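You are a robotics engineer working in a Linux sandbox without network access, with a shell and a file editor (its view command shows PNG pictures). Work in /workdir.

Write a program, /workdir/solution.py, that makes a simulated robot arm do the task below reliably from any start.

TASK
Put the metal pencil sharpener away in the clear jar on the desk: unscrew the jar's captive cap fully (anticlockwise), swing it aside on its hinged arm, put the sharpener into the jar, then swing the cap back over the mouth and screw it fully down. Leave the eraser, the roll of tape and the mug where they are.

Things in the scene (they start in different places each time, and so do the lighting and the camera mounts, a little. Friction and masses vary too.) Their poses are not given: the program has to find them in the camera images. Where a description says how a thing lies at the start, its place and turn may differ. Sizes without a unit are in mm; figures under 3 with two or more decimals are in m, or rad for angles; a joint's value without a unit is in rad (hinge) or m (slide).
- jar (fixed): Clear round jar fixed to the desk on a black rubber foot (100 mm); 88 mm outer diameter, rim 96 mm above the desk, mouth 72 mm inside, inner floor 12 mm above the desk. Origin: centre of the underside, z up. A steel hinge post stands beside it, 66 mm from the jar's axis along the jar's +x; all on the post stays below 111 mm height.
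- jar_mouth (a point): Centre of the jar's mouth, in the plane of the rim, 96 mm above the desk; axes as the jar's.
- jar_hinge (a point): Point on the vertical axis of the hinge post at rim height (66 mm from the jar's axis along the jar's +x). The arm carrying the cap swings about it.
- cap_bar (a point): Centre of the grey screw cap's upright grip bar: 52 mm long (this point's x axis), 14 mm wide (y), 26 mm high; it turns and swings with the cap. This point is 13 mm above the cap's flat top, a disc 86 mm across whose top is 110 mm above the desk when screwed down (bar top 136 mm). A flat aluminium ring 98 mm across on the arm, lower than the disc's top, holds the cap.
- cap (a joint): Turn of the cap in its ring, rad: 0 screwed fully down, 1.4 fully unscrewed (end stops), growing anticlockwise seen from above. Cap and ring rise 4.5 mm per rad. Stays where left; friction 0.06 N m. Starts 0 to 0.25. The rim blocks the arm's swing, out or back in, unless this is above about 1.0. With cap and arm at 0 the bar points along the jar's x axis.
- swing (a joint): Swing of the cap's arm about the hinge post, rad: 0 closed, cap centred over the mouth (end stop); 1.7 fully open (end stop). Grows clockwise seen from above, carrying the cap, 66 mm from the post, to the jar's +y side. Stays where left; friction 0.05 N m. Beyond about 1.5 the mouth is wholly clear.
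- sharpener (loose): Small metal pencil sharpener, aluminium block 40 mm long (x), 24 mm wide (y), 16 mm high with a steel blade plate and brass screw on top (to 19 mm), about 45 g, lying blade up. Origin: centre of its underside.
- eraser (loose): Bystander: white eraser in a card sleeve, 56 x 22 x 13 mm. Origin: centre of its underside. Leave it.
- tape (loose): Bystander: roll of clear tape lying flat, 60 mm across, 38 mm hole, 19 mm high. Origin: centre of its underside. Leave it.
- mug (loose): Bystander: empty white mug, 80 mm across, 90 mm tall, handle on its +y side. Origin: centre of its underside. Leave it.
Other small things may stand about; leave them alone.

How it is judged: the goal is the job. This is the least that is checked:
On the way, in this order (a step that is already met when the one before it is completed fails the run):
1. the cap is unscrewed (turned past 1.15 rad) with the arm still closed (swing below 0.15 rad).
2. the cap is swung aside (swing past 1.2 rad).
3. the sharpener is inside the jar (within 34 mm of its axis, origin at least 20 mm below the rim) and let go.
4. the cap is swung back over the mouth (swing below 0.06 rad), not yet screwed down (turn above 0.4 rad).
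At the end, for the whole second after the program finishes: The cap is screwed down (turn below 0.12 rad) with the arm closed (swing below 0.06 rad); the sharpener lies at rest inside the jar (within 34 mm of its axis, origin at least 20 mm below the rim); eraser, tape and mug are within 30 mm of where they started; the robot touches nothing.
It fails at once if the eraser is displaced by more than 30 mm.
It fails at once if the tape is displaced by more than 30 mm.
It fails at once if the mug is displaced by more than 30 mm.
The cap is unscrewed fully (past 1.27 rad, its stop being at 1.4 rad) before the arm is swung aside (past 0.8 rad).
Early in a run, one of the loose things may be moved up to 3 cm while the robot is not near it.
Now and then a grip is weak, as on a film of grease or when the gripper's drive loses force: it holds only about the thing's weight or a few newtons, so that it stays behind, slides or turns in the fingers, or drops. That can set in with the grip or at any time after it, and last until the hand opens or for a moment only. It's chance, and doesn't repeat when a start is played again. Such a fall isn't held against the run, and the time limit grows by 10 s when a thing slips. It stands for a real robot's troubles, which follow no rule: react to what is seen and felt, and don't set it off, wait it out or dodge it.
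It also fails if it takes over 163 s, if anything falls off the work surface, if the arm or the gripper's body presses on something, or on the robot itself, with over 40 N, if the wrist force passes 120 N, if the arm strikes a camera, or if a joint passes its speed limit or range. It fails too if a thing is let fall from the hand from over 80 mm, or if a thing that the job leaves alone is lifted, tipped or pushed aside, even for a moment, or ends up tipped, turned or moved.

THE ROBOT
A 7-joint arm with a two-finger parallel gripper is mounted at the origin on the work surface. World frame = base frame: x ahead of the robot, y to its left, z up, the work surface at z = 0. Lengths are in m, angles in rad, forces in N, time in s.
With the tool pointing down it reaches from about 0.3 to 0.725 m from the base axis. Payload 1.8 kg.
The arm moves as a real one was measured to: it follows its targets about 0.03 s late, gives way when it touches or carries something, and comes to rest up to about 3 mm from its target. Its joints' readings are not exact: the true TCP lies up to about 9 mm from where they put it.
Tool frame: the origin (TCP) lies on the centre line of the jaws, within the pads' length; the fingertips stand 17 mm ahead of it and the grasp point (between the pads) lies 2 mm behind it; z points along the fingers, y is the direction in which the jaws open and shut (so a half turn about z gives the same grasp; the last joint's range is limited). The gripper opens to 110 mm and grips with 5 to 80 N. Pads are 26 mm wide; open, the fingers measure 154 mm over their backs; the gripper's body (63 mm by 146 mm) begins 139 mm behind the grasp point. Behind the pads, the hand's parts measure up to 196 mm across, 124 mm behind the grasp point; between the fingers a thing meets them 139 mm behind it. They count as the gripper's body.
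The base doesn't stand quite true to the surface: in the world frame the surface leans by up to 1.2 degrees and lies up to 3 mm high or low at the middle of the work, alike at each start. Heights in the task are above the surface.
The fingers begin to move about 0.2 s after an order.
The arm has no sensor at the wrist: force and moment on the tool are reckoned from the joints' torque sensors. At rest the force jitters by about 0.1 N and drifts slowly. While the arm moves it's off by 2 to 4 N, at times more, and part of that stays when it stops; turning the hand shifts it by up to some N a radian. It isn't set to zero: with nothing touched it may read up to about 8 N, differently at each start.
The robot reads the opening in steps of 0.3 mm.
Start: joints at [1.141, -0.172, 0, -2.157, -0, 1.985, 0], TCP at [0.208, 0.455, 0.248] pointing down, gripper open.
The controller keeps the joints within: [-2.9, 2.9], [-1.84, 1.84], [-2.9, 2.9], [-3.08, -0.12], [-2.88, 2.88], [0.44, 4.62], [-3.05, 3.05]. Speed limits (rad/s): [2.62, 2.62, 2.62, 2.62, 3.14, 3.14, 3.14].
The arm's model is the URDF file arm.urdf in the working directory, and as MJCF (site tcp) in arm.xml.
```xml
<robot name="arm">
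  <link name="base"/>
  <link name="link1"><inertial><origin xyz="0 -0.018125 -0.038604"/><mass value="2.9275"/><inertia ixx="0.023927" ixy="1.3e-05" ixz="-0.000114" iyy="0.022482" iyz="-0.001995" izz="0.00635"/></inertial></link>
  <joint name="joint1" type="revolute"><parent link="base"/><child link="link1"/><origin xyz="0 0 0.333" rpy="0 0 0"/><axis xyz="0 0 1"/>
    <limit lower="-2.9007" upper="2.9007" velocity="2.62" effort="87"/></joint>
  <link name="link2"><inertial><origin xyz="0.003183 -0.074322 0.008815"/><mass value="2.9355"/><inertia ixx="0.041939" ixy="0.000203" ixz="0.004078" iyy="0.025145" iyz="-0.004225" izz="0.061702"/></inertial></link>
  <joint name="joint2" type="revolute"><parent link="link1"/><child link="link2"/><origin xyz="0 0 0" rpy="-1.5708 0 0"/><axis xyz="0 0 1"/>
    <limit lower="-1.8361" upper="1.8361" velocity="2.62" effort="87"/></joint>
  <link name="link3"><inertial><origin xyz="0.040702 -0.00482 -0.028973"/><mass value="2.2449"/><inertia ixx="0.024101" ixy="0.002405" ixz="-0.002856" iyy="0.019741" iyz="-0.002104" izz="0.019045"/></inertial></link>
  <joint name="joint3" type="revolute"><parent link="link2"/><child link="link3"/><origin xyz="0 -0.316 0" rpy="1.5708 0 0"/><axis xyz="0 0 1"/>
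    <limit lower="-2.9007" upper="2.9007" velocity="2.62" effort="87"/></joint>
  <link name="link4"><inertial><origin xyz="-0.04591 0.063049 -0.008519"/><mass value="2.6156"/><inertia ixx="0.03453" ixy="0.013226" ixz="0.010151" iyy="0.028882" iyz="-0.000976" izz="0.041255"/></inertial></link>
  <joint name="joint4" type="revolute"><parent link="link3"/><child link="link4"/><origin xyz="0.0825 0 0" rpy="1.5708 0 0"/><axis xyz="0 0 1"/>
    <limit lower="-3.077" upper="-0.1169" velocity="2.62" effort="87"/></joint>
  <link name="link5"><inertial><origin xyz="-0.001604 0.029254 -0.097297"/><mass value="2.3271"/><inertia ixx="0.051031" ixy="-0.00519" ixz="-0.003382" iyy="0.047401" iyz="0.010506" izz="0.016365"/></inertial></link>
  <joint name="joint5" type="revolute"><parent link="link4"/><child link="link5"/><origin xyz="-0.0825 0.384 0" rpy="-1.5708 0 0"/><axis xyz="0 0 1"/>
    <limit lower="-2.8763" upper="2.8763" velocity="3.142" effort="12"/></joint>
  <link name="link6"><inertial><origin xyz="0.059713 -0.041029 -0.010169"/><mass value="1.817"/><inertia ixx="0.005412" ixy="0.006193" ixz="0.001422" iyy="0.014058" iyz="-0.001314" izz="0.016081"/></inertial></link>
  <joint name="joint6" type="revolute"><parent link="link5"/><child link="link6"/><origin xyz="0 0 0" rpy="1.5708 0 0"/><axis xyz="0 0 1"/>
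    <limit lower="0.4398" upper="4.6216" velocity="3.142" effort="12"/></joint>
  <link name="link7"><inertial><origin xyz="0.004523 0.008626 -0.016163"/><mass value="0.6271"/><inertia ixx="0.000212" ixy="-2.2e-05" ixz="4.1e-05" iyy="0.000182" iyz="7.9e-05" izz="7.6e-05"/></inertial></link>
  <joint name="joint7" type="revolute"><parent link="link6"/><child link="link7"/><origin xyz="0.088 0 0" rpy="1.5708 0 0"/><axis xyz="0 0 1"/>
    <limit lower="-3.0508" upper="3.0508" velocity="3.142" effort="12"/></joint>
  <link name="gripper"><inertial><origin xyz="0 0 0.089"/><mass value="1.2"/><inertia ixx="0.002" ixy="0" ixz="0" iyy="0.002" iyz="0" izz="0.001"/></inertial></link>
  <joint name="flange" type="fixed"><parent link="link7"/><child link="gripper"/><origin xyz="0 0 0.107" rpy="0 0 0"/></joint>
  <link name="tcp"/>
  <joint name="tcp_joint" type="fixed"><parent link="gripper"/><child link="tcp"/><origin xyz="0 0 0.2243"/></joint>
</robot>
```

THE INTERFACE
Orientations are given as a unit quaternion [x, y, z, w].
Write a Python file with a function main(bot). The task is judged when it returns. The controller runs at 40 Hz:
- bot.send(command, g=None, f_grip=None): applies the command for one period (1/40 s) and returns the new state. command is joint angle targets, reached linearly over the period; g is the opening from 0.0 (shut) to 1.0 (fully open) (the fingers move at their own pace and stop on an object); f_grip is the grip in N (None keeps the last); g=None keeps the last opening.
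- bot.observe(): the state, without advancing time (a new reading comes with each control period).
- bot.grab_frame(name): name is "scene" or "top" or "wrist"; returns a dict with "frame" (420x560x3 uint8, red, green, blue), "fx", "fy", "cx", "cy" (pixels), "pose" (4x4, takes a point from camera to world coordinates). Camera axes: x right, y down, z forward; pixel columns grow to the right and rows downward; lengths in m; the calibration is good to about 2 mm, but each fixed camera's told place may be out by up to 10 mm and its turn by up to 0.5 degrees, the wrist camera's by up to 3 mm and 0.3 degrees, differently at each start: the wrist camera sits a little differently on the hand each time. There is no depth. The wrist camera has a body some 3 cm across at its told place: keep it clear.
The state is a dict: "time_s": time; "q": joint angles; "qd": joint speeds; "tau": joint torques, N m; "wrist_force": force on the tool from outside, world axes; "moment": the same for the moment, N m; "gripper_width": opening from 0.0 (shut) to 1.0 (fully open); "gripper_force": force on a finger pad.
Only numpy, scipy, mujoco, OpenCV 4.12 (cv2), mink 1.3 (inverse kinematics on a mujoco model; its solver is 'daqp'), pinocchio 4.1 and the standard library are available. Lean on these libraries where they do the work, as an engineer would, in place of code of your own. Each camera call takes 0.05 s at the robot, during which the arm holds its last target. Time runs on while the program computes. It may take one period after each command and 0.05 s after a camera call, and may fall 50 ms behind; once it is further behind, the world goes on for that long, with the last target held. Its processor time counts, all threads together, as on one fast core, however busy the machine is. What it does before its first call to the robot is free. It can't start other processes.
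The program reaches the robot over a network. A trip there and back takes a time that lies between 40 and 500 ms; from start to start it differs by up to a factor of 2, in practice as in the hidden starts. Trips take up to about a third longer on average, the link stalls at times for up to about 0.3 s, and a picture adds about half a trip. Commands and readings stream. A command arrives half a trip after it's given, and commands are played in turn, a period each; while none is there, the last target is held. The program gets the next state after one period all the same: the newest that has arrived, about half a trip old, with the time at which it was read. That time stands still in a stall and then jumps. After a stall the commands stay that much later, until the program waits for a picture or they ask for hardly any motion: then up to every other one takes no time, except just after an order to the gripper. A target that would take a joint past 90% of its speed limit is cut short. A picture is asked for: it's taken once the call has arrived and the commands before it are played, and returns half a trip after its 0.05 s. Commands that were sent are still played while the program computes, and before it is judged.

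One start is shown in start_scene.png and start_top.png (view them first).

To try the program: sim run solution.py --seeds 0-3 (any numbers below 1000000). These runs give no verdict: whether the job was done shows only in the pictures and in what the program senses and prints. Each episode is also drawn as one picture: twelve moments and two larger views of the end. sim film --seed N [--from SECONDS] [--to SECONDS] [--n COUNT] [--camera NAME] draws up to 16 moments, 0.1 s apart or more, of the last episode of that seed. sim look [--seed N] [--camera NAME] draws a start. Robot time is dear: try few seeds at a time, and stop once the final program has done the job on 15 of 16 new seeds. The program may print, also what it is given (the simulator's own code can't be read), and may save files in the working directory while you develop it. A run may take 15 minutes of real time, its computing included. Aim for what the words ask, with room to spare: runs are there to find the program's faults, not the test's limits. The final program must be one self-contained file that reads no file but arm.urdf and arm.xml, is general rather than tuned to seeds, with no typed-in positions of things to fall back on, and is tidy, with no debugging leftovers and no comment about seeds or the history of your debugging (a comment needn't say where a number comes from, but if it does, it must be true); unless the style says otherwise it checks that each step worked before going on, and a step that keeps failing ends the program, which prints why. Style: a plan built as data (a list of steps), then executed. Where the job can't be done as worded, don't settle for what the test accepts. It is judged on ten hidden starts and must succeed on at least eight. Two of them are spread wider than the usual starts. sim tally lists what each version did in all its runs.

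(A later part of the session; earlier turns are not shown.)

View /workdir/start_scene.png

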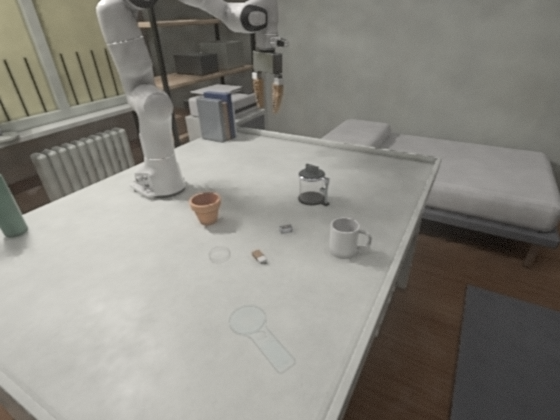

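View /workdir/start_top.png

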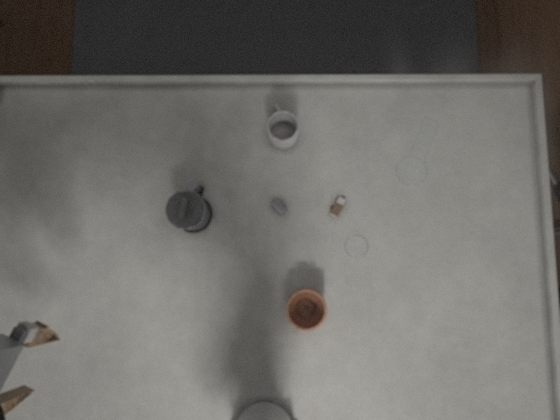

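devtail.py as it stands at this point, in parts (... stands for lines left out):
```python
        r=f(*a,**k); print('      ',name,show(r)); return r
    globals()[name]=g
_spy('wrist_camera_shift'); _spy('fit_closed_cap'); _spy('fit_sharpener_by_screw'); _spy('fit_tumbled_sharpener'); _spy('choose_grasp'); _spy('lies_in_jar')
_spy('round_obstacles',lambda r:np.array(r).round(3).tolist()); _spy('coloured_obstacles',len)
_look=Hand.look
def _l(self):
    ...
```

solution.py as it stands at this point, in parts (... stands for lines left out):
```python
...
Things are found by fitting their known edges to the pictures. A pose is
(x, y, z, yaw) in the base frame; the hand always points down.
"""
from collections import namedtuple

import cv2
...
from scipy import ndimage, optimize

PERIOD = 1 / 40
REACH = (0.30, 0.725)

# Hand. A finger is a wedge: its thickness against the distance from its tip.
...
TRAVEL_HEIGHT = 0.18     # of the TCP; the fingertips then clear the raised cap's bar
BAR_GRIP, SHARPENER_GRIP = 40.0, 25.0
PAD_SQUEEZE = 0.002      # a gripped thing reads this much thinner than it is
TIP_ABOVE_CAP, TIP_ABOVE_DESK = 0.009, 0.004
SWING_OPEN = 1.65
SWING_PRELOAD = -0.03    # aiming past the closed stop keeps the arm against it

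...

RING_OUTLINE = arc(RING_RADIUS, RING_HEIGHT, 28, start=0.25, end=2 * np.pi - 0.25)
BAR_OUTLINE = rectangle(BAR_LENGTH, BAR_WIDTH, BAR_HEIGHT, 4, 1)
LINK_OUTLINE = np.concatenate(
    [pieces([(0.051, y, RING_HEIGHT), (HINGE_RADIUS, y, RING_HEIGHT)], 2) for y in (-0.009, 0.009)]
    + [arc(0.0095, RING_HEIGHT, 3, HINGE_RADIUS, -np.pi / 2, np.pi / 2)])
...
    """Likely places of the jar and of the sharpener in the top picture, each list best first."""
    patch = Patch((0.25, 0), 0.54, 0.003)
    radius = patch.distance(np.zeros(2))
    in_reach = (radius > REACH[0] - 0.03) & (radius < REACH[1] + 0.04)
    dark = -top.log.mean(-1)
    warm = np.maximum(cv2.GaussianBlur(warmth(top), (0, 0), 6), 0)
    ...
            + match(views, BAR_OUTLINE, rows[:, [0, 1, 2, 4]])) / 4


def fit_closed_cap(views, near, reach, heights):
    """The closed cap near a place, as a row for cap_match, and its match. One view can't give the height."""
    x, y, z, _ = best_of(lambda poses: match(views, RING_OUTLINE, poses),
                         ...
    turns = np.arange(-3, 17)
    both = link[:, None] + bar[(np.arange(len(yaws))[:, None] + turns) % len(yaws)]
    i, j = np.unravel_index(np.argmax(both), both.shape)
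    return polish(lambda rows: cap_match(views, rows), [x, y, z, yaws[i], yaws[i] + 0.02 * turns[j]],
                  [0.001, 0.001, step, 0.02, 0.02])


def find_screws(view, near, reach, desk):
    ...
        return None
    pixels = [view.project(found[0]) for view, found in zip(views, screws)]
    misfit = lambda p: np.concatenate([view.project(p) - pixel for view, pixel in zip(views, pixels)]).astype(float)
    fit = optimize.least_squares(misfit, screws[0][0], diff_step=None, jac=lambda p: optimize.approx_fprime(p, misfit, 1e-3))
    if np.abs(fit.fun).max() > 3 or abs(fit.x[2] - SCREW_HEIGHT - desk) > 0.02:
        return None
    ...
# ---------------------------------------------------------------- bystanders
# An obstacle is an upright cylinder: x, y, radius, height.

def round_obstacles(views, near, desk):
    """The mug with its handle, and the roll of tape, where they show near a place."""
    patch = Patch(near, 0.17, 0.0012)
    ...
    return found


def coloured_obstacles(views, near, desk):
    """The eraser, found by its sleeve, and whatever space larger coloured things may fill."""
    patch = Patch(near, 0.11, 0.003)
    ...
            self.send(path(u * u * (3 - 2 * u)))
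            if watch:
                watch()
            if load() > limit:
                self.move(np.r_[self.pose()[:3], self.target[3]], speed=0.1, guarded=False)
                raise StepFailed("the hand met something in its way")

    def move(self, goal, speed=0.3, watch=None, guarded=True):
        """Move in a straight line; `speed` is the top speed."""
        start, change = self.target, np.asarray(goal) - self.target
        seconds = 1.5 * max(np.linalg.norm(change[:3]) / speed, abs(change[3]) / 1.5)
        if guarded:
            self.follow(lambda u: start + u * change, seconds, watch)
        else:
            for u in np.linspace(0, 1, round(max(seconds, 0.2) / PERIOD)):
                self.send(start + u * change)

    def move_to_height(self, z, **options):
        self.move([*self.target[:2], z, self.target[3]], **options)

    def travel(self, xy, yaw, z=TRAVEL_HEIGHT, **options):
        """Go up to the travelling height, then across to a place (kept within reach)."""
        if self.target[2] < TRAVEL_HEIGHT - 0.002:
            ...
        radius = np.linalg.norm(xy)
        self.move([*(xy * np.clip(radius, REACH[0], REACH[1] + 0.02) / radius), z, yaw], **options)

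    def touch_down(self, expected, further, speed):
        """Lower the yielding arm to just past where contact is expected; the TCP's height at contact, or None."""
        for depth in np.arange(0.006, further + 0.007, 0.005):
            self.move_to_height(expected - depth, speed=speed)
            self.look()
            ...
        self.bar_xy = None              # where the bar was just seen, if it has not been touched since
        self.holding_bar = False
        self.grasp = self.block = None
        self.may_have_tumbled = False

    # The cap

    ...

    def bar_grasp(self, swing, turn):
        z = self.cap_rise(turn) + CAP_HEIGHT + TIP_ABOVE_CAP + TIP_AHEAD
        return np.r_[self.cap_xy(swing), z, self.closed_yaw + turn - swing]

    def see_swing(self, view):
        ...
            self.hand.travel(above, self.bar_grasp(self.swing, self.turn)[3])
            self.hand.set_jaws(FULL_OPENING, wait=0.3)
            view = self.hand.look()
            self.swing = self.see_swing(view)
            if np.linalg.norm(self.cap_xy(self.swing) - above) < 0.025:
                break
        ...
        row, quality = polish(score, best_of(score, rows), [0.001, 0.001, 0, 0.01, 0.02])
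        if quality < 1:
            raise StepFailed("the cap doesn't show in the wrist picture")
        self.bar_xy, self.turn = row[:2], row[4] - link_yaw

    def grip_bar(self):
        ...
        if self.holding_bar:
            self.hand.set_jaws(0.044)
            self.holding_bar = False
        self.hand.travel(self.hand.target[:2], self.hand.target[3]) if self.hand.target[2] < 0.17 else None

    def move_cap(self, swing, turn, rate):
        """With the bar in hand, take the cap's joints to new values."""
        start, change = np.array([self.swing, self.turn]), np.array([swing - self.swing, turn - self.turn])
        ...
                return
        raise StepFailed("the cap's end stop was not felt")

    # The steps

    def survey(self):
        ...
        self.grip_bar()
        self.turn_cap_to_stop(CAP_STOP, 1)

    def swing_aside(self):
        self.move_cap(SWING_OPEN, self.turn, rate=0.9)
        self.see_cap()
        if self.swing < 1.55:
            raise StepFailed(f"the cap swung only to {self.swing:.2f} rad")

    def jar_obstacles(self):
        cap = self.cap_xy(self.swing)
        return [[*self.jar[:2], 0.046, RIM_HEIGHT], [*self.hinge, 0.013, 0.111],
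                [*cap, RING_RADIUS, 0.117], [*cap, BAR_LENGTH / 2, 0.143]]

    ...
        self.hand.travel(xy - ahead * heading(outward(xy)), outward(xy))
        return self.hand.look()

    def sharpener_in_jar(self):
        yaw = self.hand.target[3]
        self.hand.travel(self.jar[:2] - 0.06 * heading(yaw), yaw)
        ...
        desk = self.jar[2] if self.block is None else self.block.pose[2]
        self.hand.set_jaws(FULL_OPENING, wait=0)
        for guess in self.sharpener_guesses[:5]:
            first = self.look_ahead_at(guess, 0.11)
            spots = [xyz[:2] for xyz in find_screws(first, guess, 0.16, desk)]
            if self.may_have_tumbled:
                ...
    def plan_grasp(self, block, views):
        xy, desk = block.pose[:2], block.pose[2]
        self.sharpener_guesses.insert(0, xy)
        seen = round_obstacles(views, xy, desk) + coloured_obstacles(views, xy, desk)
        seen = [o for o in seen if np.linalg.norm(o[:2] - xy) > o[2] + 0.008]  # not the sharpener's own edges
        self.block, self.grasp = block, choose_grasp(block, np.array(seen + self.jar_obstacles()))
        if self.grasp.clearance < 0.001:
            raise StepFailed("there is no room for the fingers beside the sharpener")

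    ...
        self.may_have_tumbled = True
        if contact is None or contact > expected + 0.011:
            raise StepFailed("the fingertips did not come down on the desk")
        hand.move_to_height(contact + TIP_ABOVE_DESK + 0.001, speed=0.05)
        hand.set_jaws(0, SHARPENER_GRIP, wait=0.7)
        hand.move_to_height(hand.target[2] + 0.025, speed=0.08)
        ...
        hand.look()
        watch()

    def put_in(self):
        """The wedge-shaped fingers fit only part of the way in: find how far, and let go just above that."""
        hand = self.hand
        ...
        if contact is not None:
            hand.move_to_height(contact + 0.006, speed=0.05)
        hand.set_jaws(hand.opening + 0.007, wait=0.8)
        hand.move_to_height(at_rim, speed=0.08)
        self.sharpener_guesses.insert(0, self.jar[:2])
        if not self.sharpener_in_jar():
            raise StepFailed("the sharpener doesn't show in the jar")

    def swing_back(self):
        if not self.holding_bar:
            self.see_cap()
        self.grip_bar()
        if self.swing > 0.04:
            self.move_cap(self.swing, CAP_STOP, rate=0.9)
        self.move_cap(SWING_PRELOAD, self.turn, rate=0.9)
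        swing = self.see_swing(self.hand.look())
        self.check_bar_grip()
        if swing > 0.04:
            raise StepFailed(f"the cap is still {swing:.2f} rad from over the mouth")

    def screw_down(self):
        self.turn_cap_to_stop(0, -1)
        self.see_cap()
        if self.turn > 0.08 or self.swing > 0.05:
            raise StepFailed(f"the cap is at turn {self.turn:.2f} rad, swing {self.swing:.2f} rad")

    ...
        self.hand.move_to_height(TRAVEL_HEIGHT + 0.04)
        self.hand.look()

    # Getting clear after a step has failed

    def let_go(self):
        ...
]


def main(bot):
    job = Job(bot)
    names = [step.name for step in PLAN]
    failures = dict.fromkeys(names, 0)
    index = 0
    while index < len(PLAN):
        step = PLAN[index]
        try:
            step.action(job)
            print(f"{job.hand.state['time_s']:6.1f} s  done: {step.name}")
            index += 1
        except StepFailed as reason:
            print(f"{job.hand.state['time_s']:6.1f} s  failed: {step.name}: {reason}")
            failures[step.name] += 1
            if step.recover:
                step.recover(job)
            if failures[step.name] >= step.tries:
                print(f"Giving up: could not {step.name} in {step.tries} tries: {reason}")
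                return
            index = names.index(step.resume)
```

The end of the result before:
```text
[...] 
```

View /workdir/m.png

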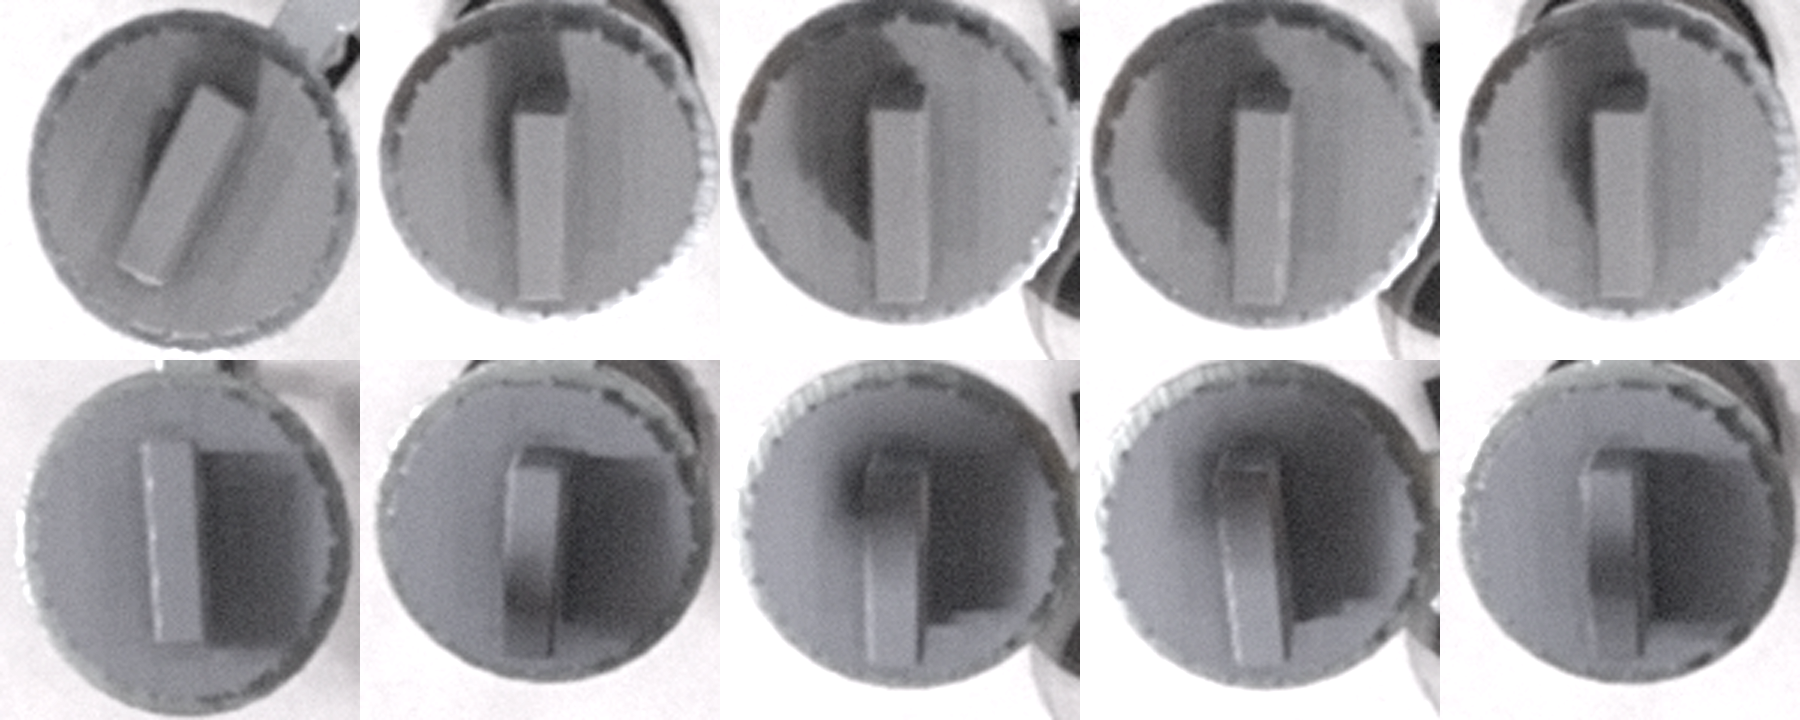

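```bash
cd /workdir; python - <<'E'
s=open('solution.py').read()
def rep(a,b):
    global s
    assert s.count(a)==1,(s.count(a),a); s=s.replace(a,b)
def between(a,b,new):
    global s
    i=s.index(a); j=s.index(b,i); s=s[:i]+new+s[j:]
rep("""LINK_OUTLINE = np""","""BAR_GRAIN = np.array([[(x, y, BAR_HEIGHT) for x in np.linspace(-0.022, 0.022, 30)] for y in span(0, 0.014, 0.0007)])
LINK_OUTLINE = np""")
rep("""def fit_closed_cap(""",'''def bar_yaw(views, row):
    """The bar's yaw from the direction of the long straight edges about it, which shadows disturb least."""
    yaws = span(row[4], 0.2, 0.005)
    lines = place(BAR_GRAIN, grid(*row[:3, None], yaws))
    return yaws[np.argmax(sum((view.edge_strength(lines) ** 2).sum(-1) for view in views))]


def fit_closed_cap(''')
rep("""    return polish(lambda rows: cap_match(views, rows), [x, y, z, yaws[i], yaws[i] + 0.02 * turns[j]],
                  [0.001, 0.001, step, 0.02, 0.02])
""","""    row, quality = polish(lambda rows: cap_match(views, rows), [x, y, z, yaws[i], yaws[i] + 0.02 * turns[j]],
                          [0.001, 0.001, step, 0.02, 0.02])
    row[4] = bar_yaw(views, row)
    return row, quality
""")
rep("row[:2], row[4] - link_yaw","row[:2], bar_yaw([view], row) - link_yaw")
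rep("diff_step=None, ","")
between("def round_obstacles","def coloured_obstacles",'''def mug_obstacles(views, near, desk):
    """The mug and its handle, if it stands near a place."""
    patch = Patch(near, 0.19, 0.0015)
    score = (patch.circle_score(views, MUG_RADIUS - 0.002, desk + MUG_HEIGHT)
             + 0.5 * patch.circle_score(views, MUG_RADIUS, desk))
    found = []
    for xy, sc in patch.peaks(score * (patch.distance(near) > MUG_RADIUS + 0.01), 0.3, 3, 0.04):
        print('mug',xy,sc)
        if sc>0.55: found.append([*xy, MUG_RADIUS + 0.001, MUG_HEIGHT])
    return found


def tape_obstacles(views, near, desk, others):
    """The roll of tape, if it lies near a place; circles drawn round the other things don't count."""
    patch = Patch(near, 0.14, 0.0012)
    score = patch.circle_score(views, TAPE_RADIUS, desk + TAPE_HEIGHT) + patch.circle_score(views, TAPE_RADIUS, desk)
    return [[*xy, TAPE_RADIUS + 0.001, TAPE_HEIGHT] for xy, _ in patch.peaks(score, 0.5, 5, 0.03)
            if np.min(np.linalg.norm(others[:, :2] - xy, axis=1) - others[:, 2]) > TAPE_RADIUS - 0.005]


''')
between("        seen = round_obstacles","        if self.grasp.clearance","""        others = self.jar_obstacles() + mug_obstacles(views, xy, desk) + coloured_obstacles(views, xy, desk)
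        others += tape_obstacles(views, xy, desk, np.array(others + [[*xy, block.size[1] / 2, 0]]))
        self.block, self.grasp = block, choose_grasp(block, np.array(others))
""")
between("            if load() > limit:","    def move_to_height",'''            if load() > limit:
                pressed, relief = self.target, np.r_[self.pose()[:3] - self.target[:3], 0]
                for share in np.linspace(0, 1, 16):
                    self.send(pressed + share * relief)
                raise StepFailed("the hand met something in its way")

    def move(self, goal, speed=0.3, watch=None):
        """Move in a straight line; `speed` is the top speed."""
        start, change = self.target, np.asarray(goal) - self.target
        seconds = 1.5 * max(np.linalg.norm(change[:3]) / speed, abs(change[3]) / 1.5)
        self.follow(lambda u: start + u * change, seconds, watch)

''')
between("    def travel(","    def touch_down",'''    def rise(self, watch=None):
        if self.target[2] < TRAVEL_HEIGHT:
            self.move_to_height(TRAVEL_HEIGHT, speed=0.2, watch=watch)

    def travel(self, xy, yaw, z=TRAVEL_HEIGHT, speed=0.3, watch=None):
        """Go up to the travelling height, then across to a place (kept within reach)."""
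        self.rise(watch)
        radius = np.linalg.norm(xy)
        self.move([*(xy * np.clip(radius, *REACH) / radius), z, yaw], speed, watch)

''')
rep("REACH = (0.30, 0.725)","REACH = (0.30, 0.76)  # from the base's axis; at desk heights the arm gets a little past its rated 0.725")
rep("(radius < REACH[1] + 0.04)","(radius < REACH[1] + 0.01)")
rep("if self.target[2] < TRAVEL_HEIGHT:","if self.target[2] < TRAVEL_HEIGHT - 0.001:")
rep("np.arange(0.006, further + 0.007, 0.005)","np.arange(0.005, further + 0.006, 0.005)")
rep("self.closed_yaw + turn - swing]","self.closed_yaw + turn - max(swing, 0)]")
rep("""        self.hand.travel(self.hand.target[:2], self.hand.target[3]) if self.hand.target[2] < 0.17 else None
""","        self.hand.rise()\n")
between("    def move_cap(","    # The steps",'''    def move_cap(self, swing, turn, watch=None):
        """With the bar in hand, take the cap's joints to new values."""
        start, change = np.array([self.swing, self.turn]), np.array([swing - self.swing, turn - self.turn])
        offset = self.hand.target - self.bar_grasp(*start)
        self.hand.follow(lambda u: self.bar_grasp(*(start + u * change)) + (1 - u) * offset,
                         1.5 * np.abs(change).max() / CAP_RATE, watch)
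        self.swing, self.turn = swing, turn

    def turn_cap_to_stop(self, stop, direction):
        """Turn until the end stop's moment stands out from that of the free turning, then ease off."""
        moment = lambda: self.hand.state["moment"][2]
        turning = []
        for beyond in (0.1, 0.16, 0.22):
            self.move_cap(self.swing, stop + direction * beyond, watch=lambda: turning.append(moment()))
            self.hand.look()
            self.check_bar_grip()
            if direction * (np.median(turning) - moment()) > 0.2:
                self.move_cap(self.swing, self.turn - direction * 0.07)
                return
        raise StepFailed("the cap's end stop was not felt")

    def swing_cap(self, swing, tolerance):
        """Swing the arm and see that it came along."""
        self.move_cap(swing, self.turn)
        seen = self.see_swing(self.hand.look())
        self.check_bar_grip()
        if abs(seen - max(swing, 0)) > tolerance:
            self.swing = seen
            raise StepFailed(f"the cap's arm is at {seen:.2f} rad, not {max(swing, 0):.2f}")

''')
rep("SWING_OPEN = 1.65","CAP_RATE = 0.9           # top speed of the cap's joints\nSWING_PART, SWING_OPEN = 0.6, 1.68")
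between("    def swing_aside(","    def jar_obstacles",'''    def swing_aside(self):
        if self.swing < SWING_PART - 0.2:
            self.swing_cap(SWING_PART, tolerance=0.12)
        self.move_cap(SWING_OPEN, self.turn)
        self.see_cap()
        if self.swing < 1.53:
            raise StepFailed(f"the cap swung only to {self.swing:.2f} rad")

''')
between("    def sharpener_in_jar(","            first = self",'''    def look_into_jar(self):
        yaw = self.hand.target[3]
        self.hand.travel(self.jar[:2] - 0.06 * heading(yaw), yaw)
        self.stowed = lies_in_jar(self.hand.look(), self.jar)

    def find_sharpener(self):
        if not self.sharpener_guesses:
            raise StepFailed("nothing like the sharpener shows in the top picture")
        desk = self.jar[2] if self.block is None else self.block.pose[2]
        self.hand.rise()
        self.hand.set_jaws(FULL_OPENING, wait=0)
        if self.may_have_tumbled and np.linalg.norm(self.sharpener_guesses[0] - self.jar[:2]) < 0.1:
            self.look_into_jar()
            if self.stowed:
                return
        for guess in self.sharpener_guesses[:5]:
''')
between("        hand.move_to_height(contact + TIP_ABOVE_DESK","    def put_in",'''        grip_height = contact + TIP_ABOVE_DESK + 0.001  # the arm sags by about a millimetre
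        hand.move_to_height(grip_height, speed=0.05)
        hand.set_jaws(0, SHARPENER_GRIP, wait=0.7)
        hand.move_to_height(grip_height + 0.025, speed=0.08)
        hand.look()
        opening = hand.opening
        if not hand.holds(grasp.width, 0.006):
            if opening > EMPTY_OPENING:
                hand.move_to_height(grip_height, speed=0.05)
            hand.set_jaws(max(grasp.opening, opening + 0.006))
            raise StepFailed(f"the sharpener is not rightly in the jaws (opening {opening * 1000:.1f} mm)")
        self.picked = True

    def carry(self):
        hand = self.hand

        def watch():
            if hand.opening < EMPTY_OPENING:
                self.picked = False
                self.sharpener_guesses.insert(0, hand.pose()[:2])
                raise StepFailed("the sharpener slipped out of the jaws")

        yaw = np.clip(hand.target[3], outward(self.jar) - 1.8, outward(self.jar) + 1.8)
        hand.travel(self.jar[:2], yaw, speed=0.22, watch=watch)
        hand.look()
        watch()

''')
rep("""        hand.move_to_height(at_rim, speed=0.08)
        self.sharpener_guesses.insert(0, self.jar[:2])
        if not self.sharpener_in_jar():
""","""        self.picked = False
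        self.sharpener_guesses.insert(0, self.jar[:2])
        hand.move_to_height(at_rim, speed=0.08)
        self.look_into_jar()
        if not self.stowed:
""")
between("    def swing_back(","    def screw_down",'''    def swing_back(self):
        self.grip_bar()
        if self.swing > 0.04:
            self.move_cap(self.swing, CAP_STOP)
        self.swing_cap(SWING_PRELOAD, tolerance=0.04)

''')
rep("self.turn > 0.08 or","self.turn > 0.1 or")
rep("""        self.swing = self.see_swing(view)""","""        self.swing = self.see_swing(view)""")
rep("""        self.may_have_tumbled = False
""","""        self.may_have_tumbled = False   # the sharpener has been touched, so it may not lie blade up
        self.picked = self.stowed = False
""")
rep("TIP_ABOVE_CAP, TIP","EMPTY_OPENING = 0.008    # shut further than this, the jaws hold nothing\nTIP_ABOVE_CAP, TIP")
between("    # Getting clear after","def main",'''    def in_jar(self):
        return self.stowed

    def in_hand_or_jar(self):
        return self.picked or self.stowed


# A step is passed over if `unless` holds. After it has failed, the hand lets go of the cap
# and rises, and the plan goes on from the step named `resume` (by default the same one).
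Step = namedtuple("Step", "name action tries resume unless", defaults=(None, None))

PLAN = [
    Step("survey the desk", Job.survey, 3),
    Step("find the jar", Job.find_jar, 4),
    Step("unscrew the cap", Job.unscrew, 4),
    Step("swing the cap aside", Job.swing_aside, 4, resume="unscrew the cap"),
    Step("find the sharpener", Job.find_sharpener, 2, unless=Job.in_hand_or_jar),
    Step("pick up the sharpener", Job.pick_up, 4, resume="find the sharpener", unless=Job.in_hand_or_jar),
    Step("carry it to the jar", Job.carry, 3, resume="find the sharpener", unless=Job.in_jar),
    Step("put it in the jar", Job.put_in, 3, resume="find the sharpener", unless=Job.in_jar),
    Step("swing the cap back", Job.swing_back, 4),
    Step("screw the cap down", Job.screw_down, 4, resume="swing the cap back"),
    Step("withdraw", Job.withdraw, 2),
]


''')
s=s[:s.index("def main")]+'''def main(bot):
    job = Job(bot)
    names = [step.name for step in PLAN]
    failures = dict.fromkeys(names, 0)
    index, recovering = 0, False
    while index < len(PLAN):
        step = PLAN[index]
        try:
            if recovering:
                job.release_bar()
                recovering = False
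            if not (step.unless and step.unless(job)):
                step.action(job)
                print(f"{job.hand.state['time_s']:6.1f} s  done: {step.name}")
            index += 1
        except StepFailed as reason:
            print(f"{job.hand.state['time_s']:6.1f} s  failed: {step.name}: {reason}")
            failures[step.name] += 1
            if failures[step.name] >= step.tries:
                print(f"Giving up: could not {step.name} in {step.tries} tries: {reason}")
                with contextlib.suppress(StepFailed):
                    job.release_bar()
                return
            index, recovering = names.index(step.resume or step.name), True
'''
rep("from collections import namedtuple","import contextlib\nfrom collections import namedtuple")
open('solution.py','w').write(s)
d=open('devtail.py').read()
d=d.replace("_spy('round_obstacles',","_spy('tape_obstacles',lambda r:np.array(r).round(3).tolist());_spy('mug_obstacles',")
open('devtail.py','w').write(d)
E
cat solution.py devtail.py > dev.py; sim run dev.py --seeds 0,34,42
```

```text
seed 0: ran (124.9 s, 0.3 s of it while the program computed)
  peaks (forces smoothed over 0.04 s; joint_speed as a share of its limit): {'wrist_N': 23.6, 'joint_speed': 0.64}
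  printed:
           wrist_camera_shift (array([ 0.0008, -0.0019,  0.001 ]), np.float64(2.5270044803619385))
       0.0 s  done: survey the desk
        #0 find_jar t=4.9 z=0.2091 dev=[-0.7  0.  -0.9] F=[ 1.9 -1.3 -1.1] Mz=-0.18 w=110.1
           fit_closed_cap (array([ 0.5693,  0.1347,  0.    , -0.4377, -0.2256]), np.float64(1.7394288778305054))
        #1 find_jar t=8.2 z=0.1791 dev=[-0.4 -0.1 -0.9] F=[ 3.  -2.7 -1. ] Mz=-0.20 w=110.1
           fit_closed_cap (array([ 0.5689,  0.1345, -0.0027, -0.4356, -0.2237]), np.float64(1.827587366104126))
       8.2 s  done: find the jar
        #2 grip_bar t=11.4 z=0.1346 dev=[-0.3  0.1  1.3] F=[ 2.2 -5.2  3.2] Mz=-0.31 w=11.9
        #3 turn_cap_to_stop t=15.1 z=0.1403 dev=[-1.8  0.3  1.7] F=[-4.2  1.1  5. ] Mz=-0.92 w=12.4
      15.5 s  done: unscrew the cap
        #4 swing_cap t=17.9 z=0.1407 dev=[-2.   0.2  2. ] F=[-1.5 -1.8  4.9] Mz=-0.24 w=11.9
           held swing 0.480
        #5 see_cap t=22.7 z=0.1796 dev=[ 0.3  0.5 -0.4] F=[ 2.9 -4.4 -1.4] Mz=-0.22 w=110.1
           cap swing 1.590 turn 1.334 off [ 1.3 -0.1]
      22.7 s  done: swing the cap aside
        #6 look_ahead_at t=26.6 z=0.1793 dev=[ 0.7  0.2 -0.7] F=[ 3.  -5.5  1.1] Mz=-0.29 w=110.1
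        #7 look_ahead_at t=28.4 z=0.1794 dev=[ 0.1  0.4 -0.6] F=[ 1.2 -3.6 -0.1] Mz=-0.18 w=110.1
        #8 look_ahead_at t=30.1 z=0.1792 dev=[-0.9  0.8 -0.8] F=[ 0.9 -3.6 -0.6] Mz=-0.16 w=110.1
           fit_sharpener_by_screw None
        #9 look_ahead_at t=32.1 z=0.1795 dev=[ 0.2  0.4 -0.5] F=[ 3.5 -4.6 -1. ] Mz=-0.29 w=110.1
        #10 look_ahead_at t=33.9 z=0.1798 dev=[-0.1  0.5 -0.2] F=[ 3.4 -3.4  0. ] Mz=-0.26 w=110.1
           fit_sharpener_by_screw None
        #11 look_ahead_at t=35.6 z=0.1792 dev=[-0.7  0.3 -0.8] F=[ 3.8 -4.2 -1. ] Mz=-0.29 w=110.1
        #12 look_ahead_at t=37.4 z=0.1794 dev=[ 0.1 -0.  -0.6] F=[ 2.  -3.7 -0.4] Mz=-0.19 w=110.1
           fit_sharpener_by_screw None
        #13 look_ahead_at t=40.4 z=0.1791 dev=[ 0.6  0.2 -0.9] F=[ 2.1 -1.9  0.3] Mz=-0.17 w=110.1
        #14 look_ahead_at t=43.6 z=0.1790 dev=[-0.7  0.3 -1. ] F=[ 3.1 -2.8 -0.7] Mz=-0.25 w=110.1
           fit_sharpener_by_screw Block(pose=array([ 0.7106, -0.0851,  0.0086, -1.6346]), size=(0.04, 0.024, 0.016))
    mug [ 0.7841 -0.1136] 1.2260017
           mug_obstacles [[0.784, -0.114, 0.041, 0.09]]
           coloured_obstacles 0
           tape_obstacles []
           choose_grasp Grasp(xy=array([ 0.7106, -0.0851]), yaw=np.float64(-0.06377046091039928), width=0.04, opening=np.float64(0.056), clearance=np.float64(0.021166820094078297))
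      43.6 s  done: find the sharpener
        #15 touch_down t=47.8 z=0.0270 dev=[-0.9  0.7  6.3] F=[ 1.2 -2.9 11.5] Mz=-0.26 w=55.9
        #16 pick_up t=50.7 z=0.0559 dev=[-0.1  0.5 -1. ] F=[ 4.2 -3.3 -1.5] Mz=-0.31 w=37.6
      50.7 s  done: pick up the sharpener
        #17 carry t=54.7 z=0.1793 dev=[-0.5 -0.4 -0.7] F=[ 2.9 -3.5  0.1] Mz=-0.24 w=37.6
      54.7 s  done: carry it to the jar
        #18 touch_down t=58.3 z=0.0900 dev=[-0.8 -0.1 12.1] F=[-3.5 -4.9 24.5] Mz=-0.13 w=37.4
        #19 look_into_jar t=63.6 z=0.1796 dev=[ 0.2 -0.3 -0.4] F=[ 3.3 -1.5 -1.5] Mz=-0.23 w=44.3
           lies_in_jar True
      63.6 s  done: put it in the jar
        #20 grip_bar t=67.1 z=0.1413 dev=[-0.2 -0.7  3. ] F=[ 2.1 -7.1  5.9] Mz=-0.36 w=11.9
        #21 swing_cap t=71.5 z=0.1404 dev=[-1.6  1.6  1.7] F=[-1.3  3.8  5.5] Mz=-0.27 w=11.9
           held swing -0.005
      71.5 s  done: swing the cap back
        #22 turn_cap_to_stop t=75.5 z=0.1340 dev=[-0.9  4.9  1.7] F=[ 0.7 -0.6  3.3] Mz=0.37 w=12.1
        #23 see_cap t=78.9 z=0.1797 dev=[ 0.3 -0.2 -0.3] F=[ 2.7 -4.9 -1. ] Mz=-0.24 w=110.1
           cap swing 0.060 turn 0.025 off [-1.  -0.9]
      78.9 s  failed: screw the cap down: the cap is at turn 0.02 rad, swing 0.06 rad
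        #24 grip_bar t=82.2 z=0.1342 dev=[-0.1 -0.4  1.7] F=[ 1.5 -4.3  3.3] Mz=-0.18 w=11.9
        #25 swing_cap t=86.1 z=0.1405 dev=[-0.5  2.7  1.8] F=[-1.7  3.6  3.4] Mz=-0.16 w=11.9
           held swing -0.020
      86.1 s  done: swing the cap back
        #26 turn_cap_to_stop t=90.2 z=0.1341 dev=[1.2 3.6 1.8] F=[ 3.7 -0.9  1.5] Mz=0.35 w=12.1
        #27 see_cap t=93.8 z=0.1797 dev=[ 0.3 -0.2 -0.3] F=[ 2.8 -3.5 -1.5] Mz=-0.23 w=110.1
           cap swing 0.060 turn 0.008 off [-0.4 -0. ]
      93.8 s  failed: screw the cap down: the cap is at turn 0.01 rad, swing 0.06 rad
        #28 grip_bar t=97.0 z=0.1341 dev=[-0.5 -1.2  1.7] F=[ 0.5 -6.1  2.2] Mz=-0.14 w=11.9
        #29 swing_cap t=101.2 z=0.1405 dev=[-0.5  2.7  1.9] F=[-1.3  4.5  3.1] Mz=-0.17 w=11.9
           held swing -0.020
     101.2 s  done: swing the cap back
        #30 turn_cap_to_stop t=104.9 z=0.1341 dev=[1.3 3.6 1.7] F=[ 5.3 -0.6  1.4] Mz=0.31 w=12.1
        #31 see_cap t=108.5 z=0.1797 dev=[ 0.3 -0.2 -0.3] F=[ 3.4 -5.1 -0.6] Mz=-0.29 w=110.1
           cap swing 0.060 turn 0.003 off [-0.7 -0.7]
     108.5 s  failed: screw the cap down: the cap is at turn 0.00 rad, swing 0.06 rad
        #32 grip_bar t=111.5 z=0.1341 dev=[-0.2 -0.6  1.7] F=[ 1.9 -5.   2.9] Mz=-0.12 w=11.9
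        #33 swing_cap t=115.7 z=0.1405 dev=[-0.5  2.7  1.9] F=[-1.   5.1  4. ] Mz=-0.21 w=11.9
           held swing -0.015
     115.7 s  done: swing the cap back
        #34 turn_cap_to_stop t=119.6 z=0.1341 dev=[1.3 3.6 1.8] F=[ 4.9 -1.   1.6] Mz=0.29 w=12.1
        #35 see_cap t=123.0 z=0.1797 dev=[ 0.3 -0.2 -0.3] F=[ 3.3 -4.1 -1.8] Mz=-0.26 w=110.1
           cap swing 0.060 turn 0.003 off [-0.8 -0.6]
     123.0 s  failed: screw the cap down: the cap is at turn 0.00 rad, swing 0.06 rad
    Giving up: could not screw the cap down in 4 tries: the cap is at turn 0.00 rad, swing 0.06 rad
    d/r_568_134.pkl
seed 34: ran (81.89 s, 0.35 s of it while the program computed)
  peaks (forces smoothed over 0.04 s; joint_speed as a share of its limit): {'wrist_N': 17.04, 'joint_speed': 0.55}
  printed:
           wrist_camera_shift (array([ 0.0018,  0.0007, -0.0024]), np.float64(2.563152313232422))
       0.0 s  done: survey the desk
        #0 find_jar t=4.7 z=0.2091 dev=[-1.   0.  -0.9] F=[ 0.4  1.7 -1.7] Mz=0.41 w=110.1
           fit_closed_cap (array([0.5342, 0.1495, 0.    , 0.1234, 0.3118]), np.float64(1.7321968078613281))
        #1 find_jar t=6.7 z=0.1794 dev=[-0.9 -0.7 -0.6] F=[ 0.9  0.3 -0.4] Mz=0.33 w=110.1
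           fit_closed_cap (array([0.5332, 0.1493, 0.0002, 0.1226, 0.2975]), np.float64(1.9538151025772095))
       6.7 s  done: find the jar
        #2 grip_bar t=9.8 z=0.1355 dev=[-1.   0.3 -0.7] F=[-0.3  1.6 -0.5] Mz=0.32 w=11.9
        #3 turn_cap_to_stop t=13.6 z=0.1415 dev=[-2.9  0.6 -0.3] F=[-3.5  0.5  0.9] Mz=-0.59 w=12.4
      13.9 s  done: unscrew the cap
        #4 swing_cap t=16.3 z=0.1415 dev=[-3.6 -0.4 -0.2] F=[-3.6 -0.6  1.1] Mz=0.21 w=11.9
           held swing 0.505
        #5 see_cap t=21.2 z=0.1795 dev=[-0.1  0.8 -0.5] F=[-1.1  0.5 -2.1] Mz=0.57 w=110.1
           cap swing 1.600 turn 1.353 off [0.4 2.3]
      21.2 s  done: swing the cap aside
        #6 look_ahead_at t=24.4 z=0.1791 dev=[-0.3  0.3 -0.9] F=[ 1.9  1.5 -0.8] Mz=0.33 w=110.1
        #7 look_ahead_at t=26.1 z=0.1790 dev=[-0.7  0.1 -1. ] F=[ 0.5  1.2 -0.2] Mz=0.44 w=110.1
           fit_sharpener_by_screw Block(pose=array([ 0.6574, -0.1513,  0.0095,  0.2246]), size=(0.04, 0.024, 0.016))
    mug [ 0.7534 -0.1048] 1.1351848
    mug [ 0.4729 -0.0958] 0.35354742
           mug_obstacles [[0.753, -0.105, 0.041, 0.09]]
           coloured_obstacles 0
           tape_obstacles []
           choose_grasp Grasp(xy=array([ 0.6574, -0.1513]), yaw=np.float64(0.2245921893607039), width=0.024, opening=np.float64(0.04), clearance=np.float64(0.04994489249731441))
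      26.1 s  done: find the sharpener
        #8 touch_down t=30.6 z=0.0259 dev=[-0.9 -0.   4.3] F=[-2.1  2.   8.4] Mz=0.49 w=40.0
        #9 pick_up t=33.5 z=0.0548 dev=[-1.1 -0.  -1.1] F=[ 0.4  0.3 -1.4] Mz=0.41 w=21.7
      33.5 s  done: pick up the sharpener
        #10 carry t=38.0 z=0.1792 dev=[-0.3 -0.7 -0.8] F=[ 1.  -0.  -1.7] Mz=0.34 w=21.7
      38.0 s  done: carry it to the jar
        #11 touch_down t=42.3 z=0.0702 dev=[-2.1  0.6  7.9] F=[-4.1  0.9 16.9] Mz=0.31 w=21.7
        #12 look_into_jar t=48.0 z=0.1795 dev=[-0.   0.  -0.5] F=[ 0.9  0.3 -0.1] Mz=0.37 w=28.6
           lies_in_jar True
      48.0 s  done: put it in the jar
        #13 grip_bar t=51.2 z=0.1413 dev=[-0.7 -0.5 -0.2] F=[-0.7  0.2  1.1] Mz=0.33 w=11.9
        #14 swing_cap t=55.7 z=0.1407 dev=[-3.1  1.  -1. ] F=[-3.6  1.9  0.9] Mz=0.06 w=11.9
           held swing -0.045
      55.7 s  failed: swing the cap back: the cap's arm is at -0.04 rad, not 0.00
        #15 see_cap t=58.9 z=0.1794 dev=[-0.2  0.3 -0.6] F=[-0.2  0.2 -0.3] Mz=0.05 w=110.1
           cap swing 0.020 turn 1.419 off [-1.6  0.7]
        #16 grip_bar t=61.8 z=0.1413 dev=[-1.5 -0.4 -0.4] F=[-0.3  0.6 -0.1] Mz=-0.05 w=12.1
        #17 swing_cap t=63.5 z=0.1413 dev=[-3.3  2.7 -0.4] F=[-3.   4.2  0.5] Mz=-0.04 w=12.1
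           held swing -0.050
      63.5 s  failed: swing the cap back: the cap's arm is at -0.05 rad, not 0.00
        #18 see_cap t=66.7 z=0.1794 dev=[-0.2  0.5 -0.6] F=[ 0.5 -0.5  0.3] Mz=0.10 w=110.1
           cap swing 0.025 turn 1.439 off [-1.5  0.4]
        #19 grip_bar t=69.6 z=0.1413 dev=[-1.6 -0.3 -0.4] F=[-1.1  0.9 -1.1] Mz=-0.09 w=12.1
        #20 swing_cap t=71.3 z=0.1413 dev=[-3.3  2.6 -0.4] F=[-3.7  3.9 -0. ] Mz=-0.13 w=12.1
           held swing -0.050
      71.3 s  failed: swing the cap back: the cap's arm is at -0.05 rad, not 0.00
        #21 see_cap t=74.3 z=0.1794 dev=[-0.3  0.5 -0.6] F=[ 0.8  0.8 -0.4] Mz=-0.07 w=110.1
           cap swing 0.025 turn 1.438 off [-2.   0.6]
        #22 grip_bar t=77.3 z=0.1413 dev=[-1.3 -0.2 -0.4] F=[-0.5  1.6  1.1] Mz=-0.10 w=12.1
        #23 swing_cap t=79.0 z=0.1414 dev=[-3.3  2.6 -0.4] F=[-3.5  4.9  2.2] Mz=-0.24 w=12.1
           held swing -0.050
      79.0 s  failed: swing the cap back: the cap's arm is at -0.05 rad, not 0.00
    Giving up: could not swing the cap back in 4 tries: the cap's arm is at -0.05 rad, not 0.00
    d/r_533_149.pkl
seed 42: ran (110.32 s, 0.41 s of it while the program computed)
  peaks (forces smoothed over 0.04 s; joint_speed as a share of its limit): {'wrist_N': 20.79, 'joint_speed': 0.57}
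  printed:
           wrist_camera_shift (array([-0.0008, -0.0002,  0.0001]), np.float64(2.325892925262451))
       0.0 s  done: survey the desk
        #0 find_jar t=5.0 z=0.2091 dev=[-0.8  0.2 -0.9] F=[ 1.4 -1.4 -0.6] Mz=-0.70 w=110.1
           fit_closed_cap (array([0.5348, 0.0382, 0.    , 0.1961, 0.215 ]), np.float64(1.729163408279419))
        #1 find_jar t=8.2 z=0.1790 dev=[-0.4 -0.3 -1. ] F=[ 0.4 -1.9  1.7] Mz=-0.89 w=110.1
           fit_closed_cap (array([ 0.5341,  0.0385, -0.0024,  0.1939,  0.2027]), np.float64(1.7752482891082764))
       8.2 s  done: find the jar
        #2 grip_bar t=11.4 z=0.1335 dev=[-0.8 -0.6 -0.1] F=[ 0.3 -2.3  2.2] Mz=-0.99 w=11.9
        #3 turn_cap_to_stop t=15.2 z=0.1400 dev=[-1.9 -1.1  0.2] F=[-0.6 -2.5  3. ] Mz=-0.90 w=12.6
        #4 turn_cap_to_stop t=17.1 z=0.1400 dev=[-1.9 -1.5  0.2] F=[-0.9 -2.3  2.4] Mz=-0.90 w=13.1
        #5 turn_cap_to_stop t=19.0 z=0.1400 dev=[-1.9 -2.1  0.2] F=[-0.1 -2.   2.2] Mz=-1.08 w=13.9
      19.0 s  failed: unscrew the cap: the cap's end stop was not felt
        #6 see_cap t=22.1 z=0.1794 dev=[ 0.1 -0.1 -0.6] F=[ 1.1 -0.4 -0.1] Mz=0.32 w=110.1
           cap swing -0.005 turn 1.377 off [-0.5 -0.5]
        #7 grip_bar t=25.0 z=0.1402 dev=[-1.9 -0.6  0.5] F=[-0.2 -1.4  2.1] Mz=-0.06 w=12.1
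        #8 turn_cap_to_stop t=26.7 z=0.1403 dev=[-2.  -2.7  0.5] F=[-0.1 -2.2  1.5] Mz=-0.59 w=12.6
      27.2 s  done: unscrew the cap
        #9 swing_cap t=29.5 z=0.1403 dev=[-2.7 -2.3  0.4] F=[-3.1 -4.1  2.2] Mz=-0.54 w=12.1
           held swing 0.475
      29.5 s  failed: swing the cap aside: the cap's arm is at 0.48 rad, not 0.60
        #10 see_cap t=32.6 z=0.1794 dev=[-0.3 -1.1 -0.6] F=[ 2.5  0.2 -0.8] Mz=-0.08 w=110.1
           cap swing 0.535 turn 1.280 off [-1.2  0.9]
        #11 grip_bar t=35.5 z=0.1397 dev=[-0.9 -0.3  0.4] F=[ 1.1 -0.   3.1] Mz=-0.12 w=12.1
        #12 turn_cap_to_stop t=37.2 z=0.1399 dev=[-3.9 -6.5  0.1] F=[-4.5 -5.   5. ] Mz=-0.16 w=12.1
        #13 turn_cap_to_stop t=39.1 z=0.1399 dev=[-4.4 -8.7  0.1] F=[-4.2 -7.3  5.1] Mz=-0.38 w=12.1
      39.5 s  done: unscrew the cap
        #14 see_cap t=44.5 z=0.1795 dev=[-0.   0.7 -0.5] F=[ 1.1 -2.2  0.4] Mz=-0.90 w=110.1
           cap swing 1.600 turn 1.362 off [ 0.3 -1. ]
      44.5 s  done: swing the cap aside
        #15 look_ahead_at t=47.0 z=0.1795 dev=[-0.4  0.5 -0.5] F=[ 0.7 -3.4 -0.3] Mz=-1.08 w=110.1
        #16 look_ahead_at t=49.0 z=0.1798 dev=[-0.5  0.4 -0.2] F=[ 1.8 -1.4 -2. ] Mz=-0.59 w=110.1
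           fit_sharpener_by_screw Block(pose=array([ 0.6186, -0.1522,  0.0069,  1.1154]), size=(0.04, 0.024, 0.016))
    mug [ 0.6831 -0.0742] 1.1738256
    mug [0.5301 0.0353] 0.46990022
    mug [ 0.5406 -0.0082] 0.42900875
           mug_obstacles [[0.683, -0.074, 0.041, 0.09]]
           coloured_obstacles 60
           tape_obstacles []
           choose_grasp Grasp(xy=array([ 0.6186, -0.1522]), yaw=np.float64(1.1154410200962546), width=0.024, opening=np.float64(0.04), clearance=np.float64(0.044418083830593404))
      49.0 s  done: find the sharpener
        #17 touch_down t=54.4 z=0.0248 dev=[-0.7  0.4  5.9] F=[-0.9 -0.6 11.2] Mz=-0.33 w=40.0
        #18 pick_up t=57.3 z=0.0533 dev=[-0.1  0.2 -1.5] F=[ 1.3 -1.1 -1.3] Mz=-0.23 w=21.7
      57.3 s  done: pick up the sharpener
        #19 carry t=61.0 z=0.1792 dev=[-0.8 -0.9 -0.8] F=[ 2.3 -1.2 -1.8] Mz=-0.36 w=21.7
      61.0 s  done: carry it to the jar
        #20 touch_down t=65.3 z=0.0698 dev=[-2.   0.1  9.3] F=[-6.1  2.1 21.8] Mz=0.30 w=21.7
        #21 look_into_jar t=71.2 z=0.1793 dev=[-0.7 -0.5 -0.7] F=[ 0.5 -0.2 -0. ] Mz=0.08 w=28.6
           lies_in_jar True
      71.2 s  done: put it in the jar
        #22 grip_bar t=74.9 z=0.1405 dev=[-0.4  0.3  0.8] F=[ 0.5 -1.4  4. ] Mz=-0.74 w=11.9
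        #23 swing_cap t=79.6 z=0.1400 dev=[-2.4  0.5  0.2] F=[-1.   2.4  1.3] Mz=0.20 w=11.9
           held swing -0.015
      79.6 s  done: swing the cap back
        #24 turn_cap_to_stop t=83.5 z=0.1333 dev=[-2.8  3.9 -0.2] F=[-2.7  1.3  3.8] Mz=-0.66 w=12.1
        #25 turn_cap_to_stop t=85.3 z=0.1332 dev=[-2.8  4.1 -0.3] F=[-2.4  1.8  3.8] Mz=-0.11 w=12.6
        #26 turn_cap_to_stop t=87.0 z=0.1332 dev=[-2.8  4.2 -0.3] F=[-2.4  2.2  3.6] Mz=0.22 w=13.4
      87.0 s  failed: screw the cap down: the cap's end stop was not felt
        #27 see_cap t=90.3 z=0.1795 dev=[ 0.1  0.1 -0.5] F=[ 2.1 -1.3 -0.2] Mz=-0.59 w=110.1
           cap swing 0.040 turn -0.007 off [0.2 0.6]
        #28 grip_bar t=93.3 z=0.1334 dev=[-0.7 -0.6 -0.1] F=[ 1.3 -2.8  1. ] Mz=-0.91 w=11.9
        #29 swing_cap t=97.6 z=0.1400 dev=[-2.4  2.   0.2] F=[-3.1  1.7  2.3] Mz=0.12 w=12.1
           held swing -0.010
      97.6 s  done: swing the cap back
        #30 turn_cap_to_stop t=101.4 z=0.1335 dev=[-1.1  4.1 -0. ] F=[0.5 3.5 2.1] Mz=-0.13 w=12.1
        #31 turn_cap_to_stop t=103.3 z=0.1335 dev=[-1.2  4.3 -0.1] F=[-0.8  3.7  3.5] Mz=0.21 w=12.6
        #32 see_cap t=106.7 z=0.1795 dev=[ 0.1  0.3 -0.5] F=[-0.5 -1.3 -1.2] Mz=-0.91 w=110.1
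           cap swing 0.035 turn -0.011 off [-0.1  1.1]
     106.7 s  done: screw the cap down
        #33 withdraw t=108.5 z=0.2193 dev=[-0.2  0.4 -0.7] F=[-0.2 -2.5  0.1] Mz=-1.11 w=110.1
     108.5 s  done: withdraw
    d/r_534_38.pkl
seed 0 drawn, picture: /workdir/pics/film_10_0.png
seed 34 drawn, picture: /workdir/pics/film_10_34.png
seed 42 drawn, picture: /workdir/pics/film_10_42.png
3 run
```

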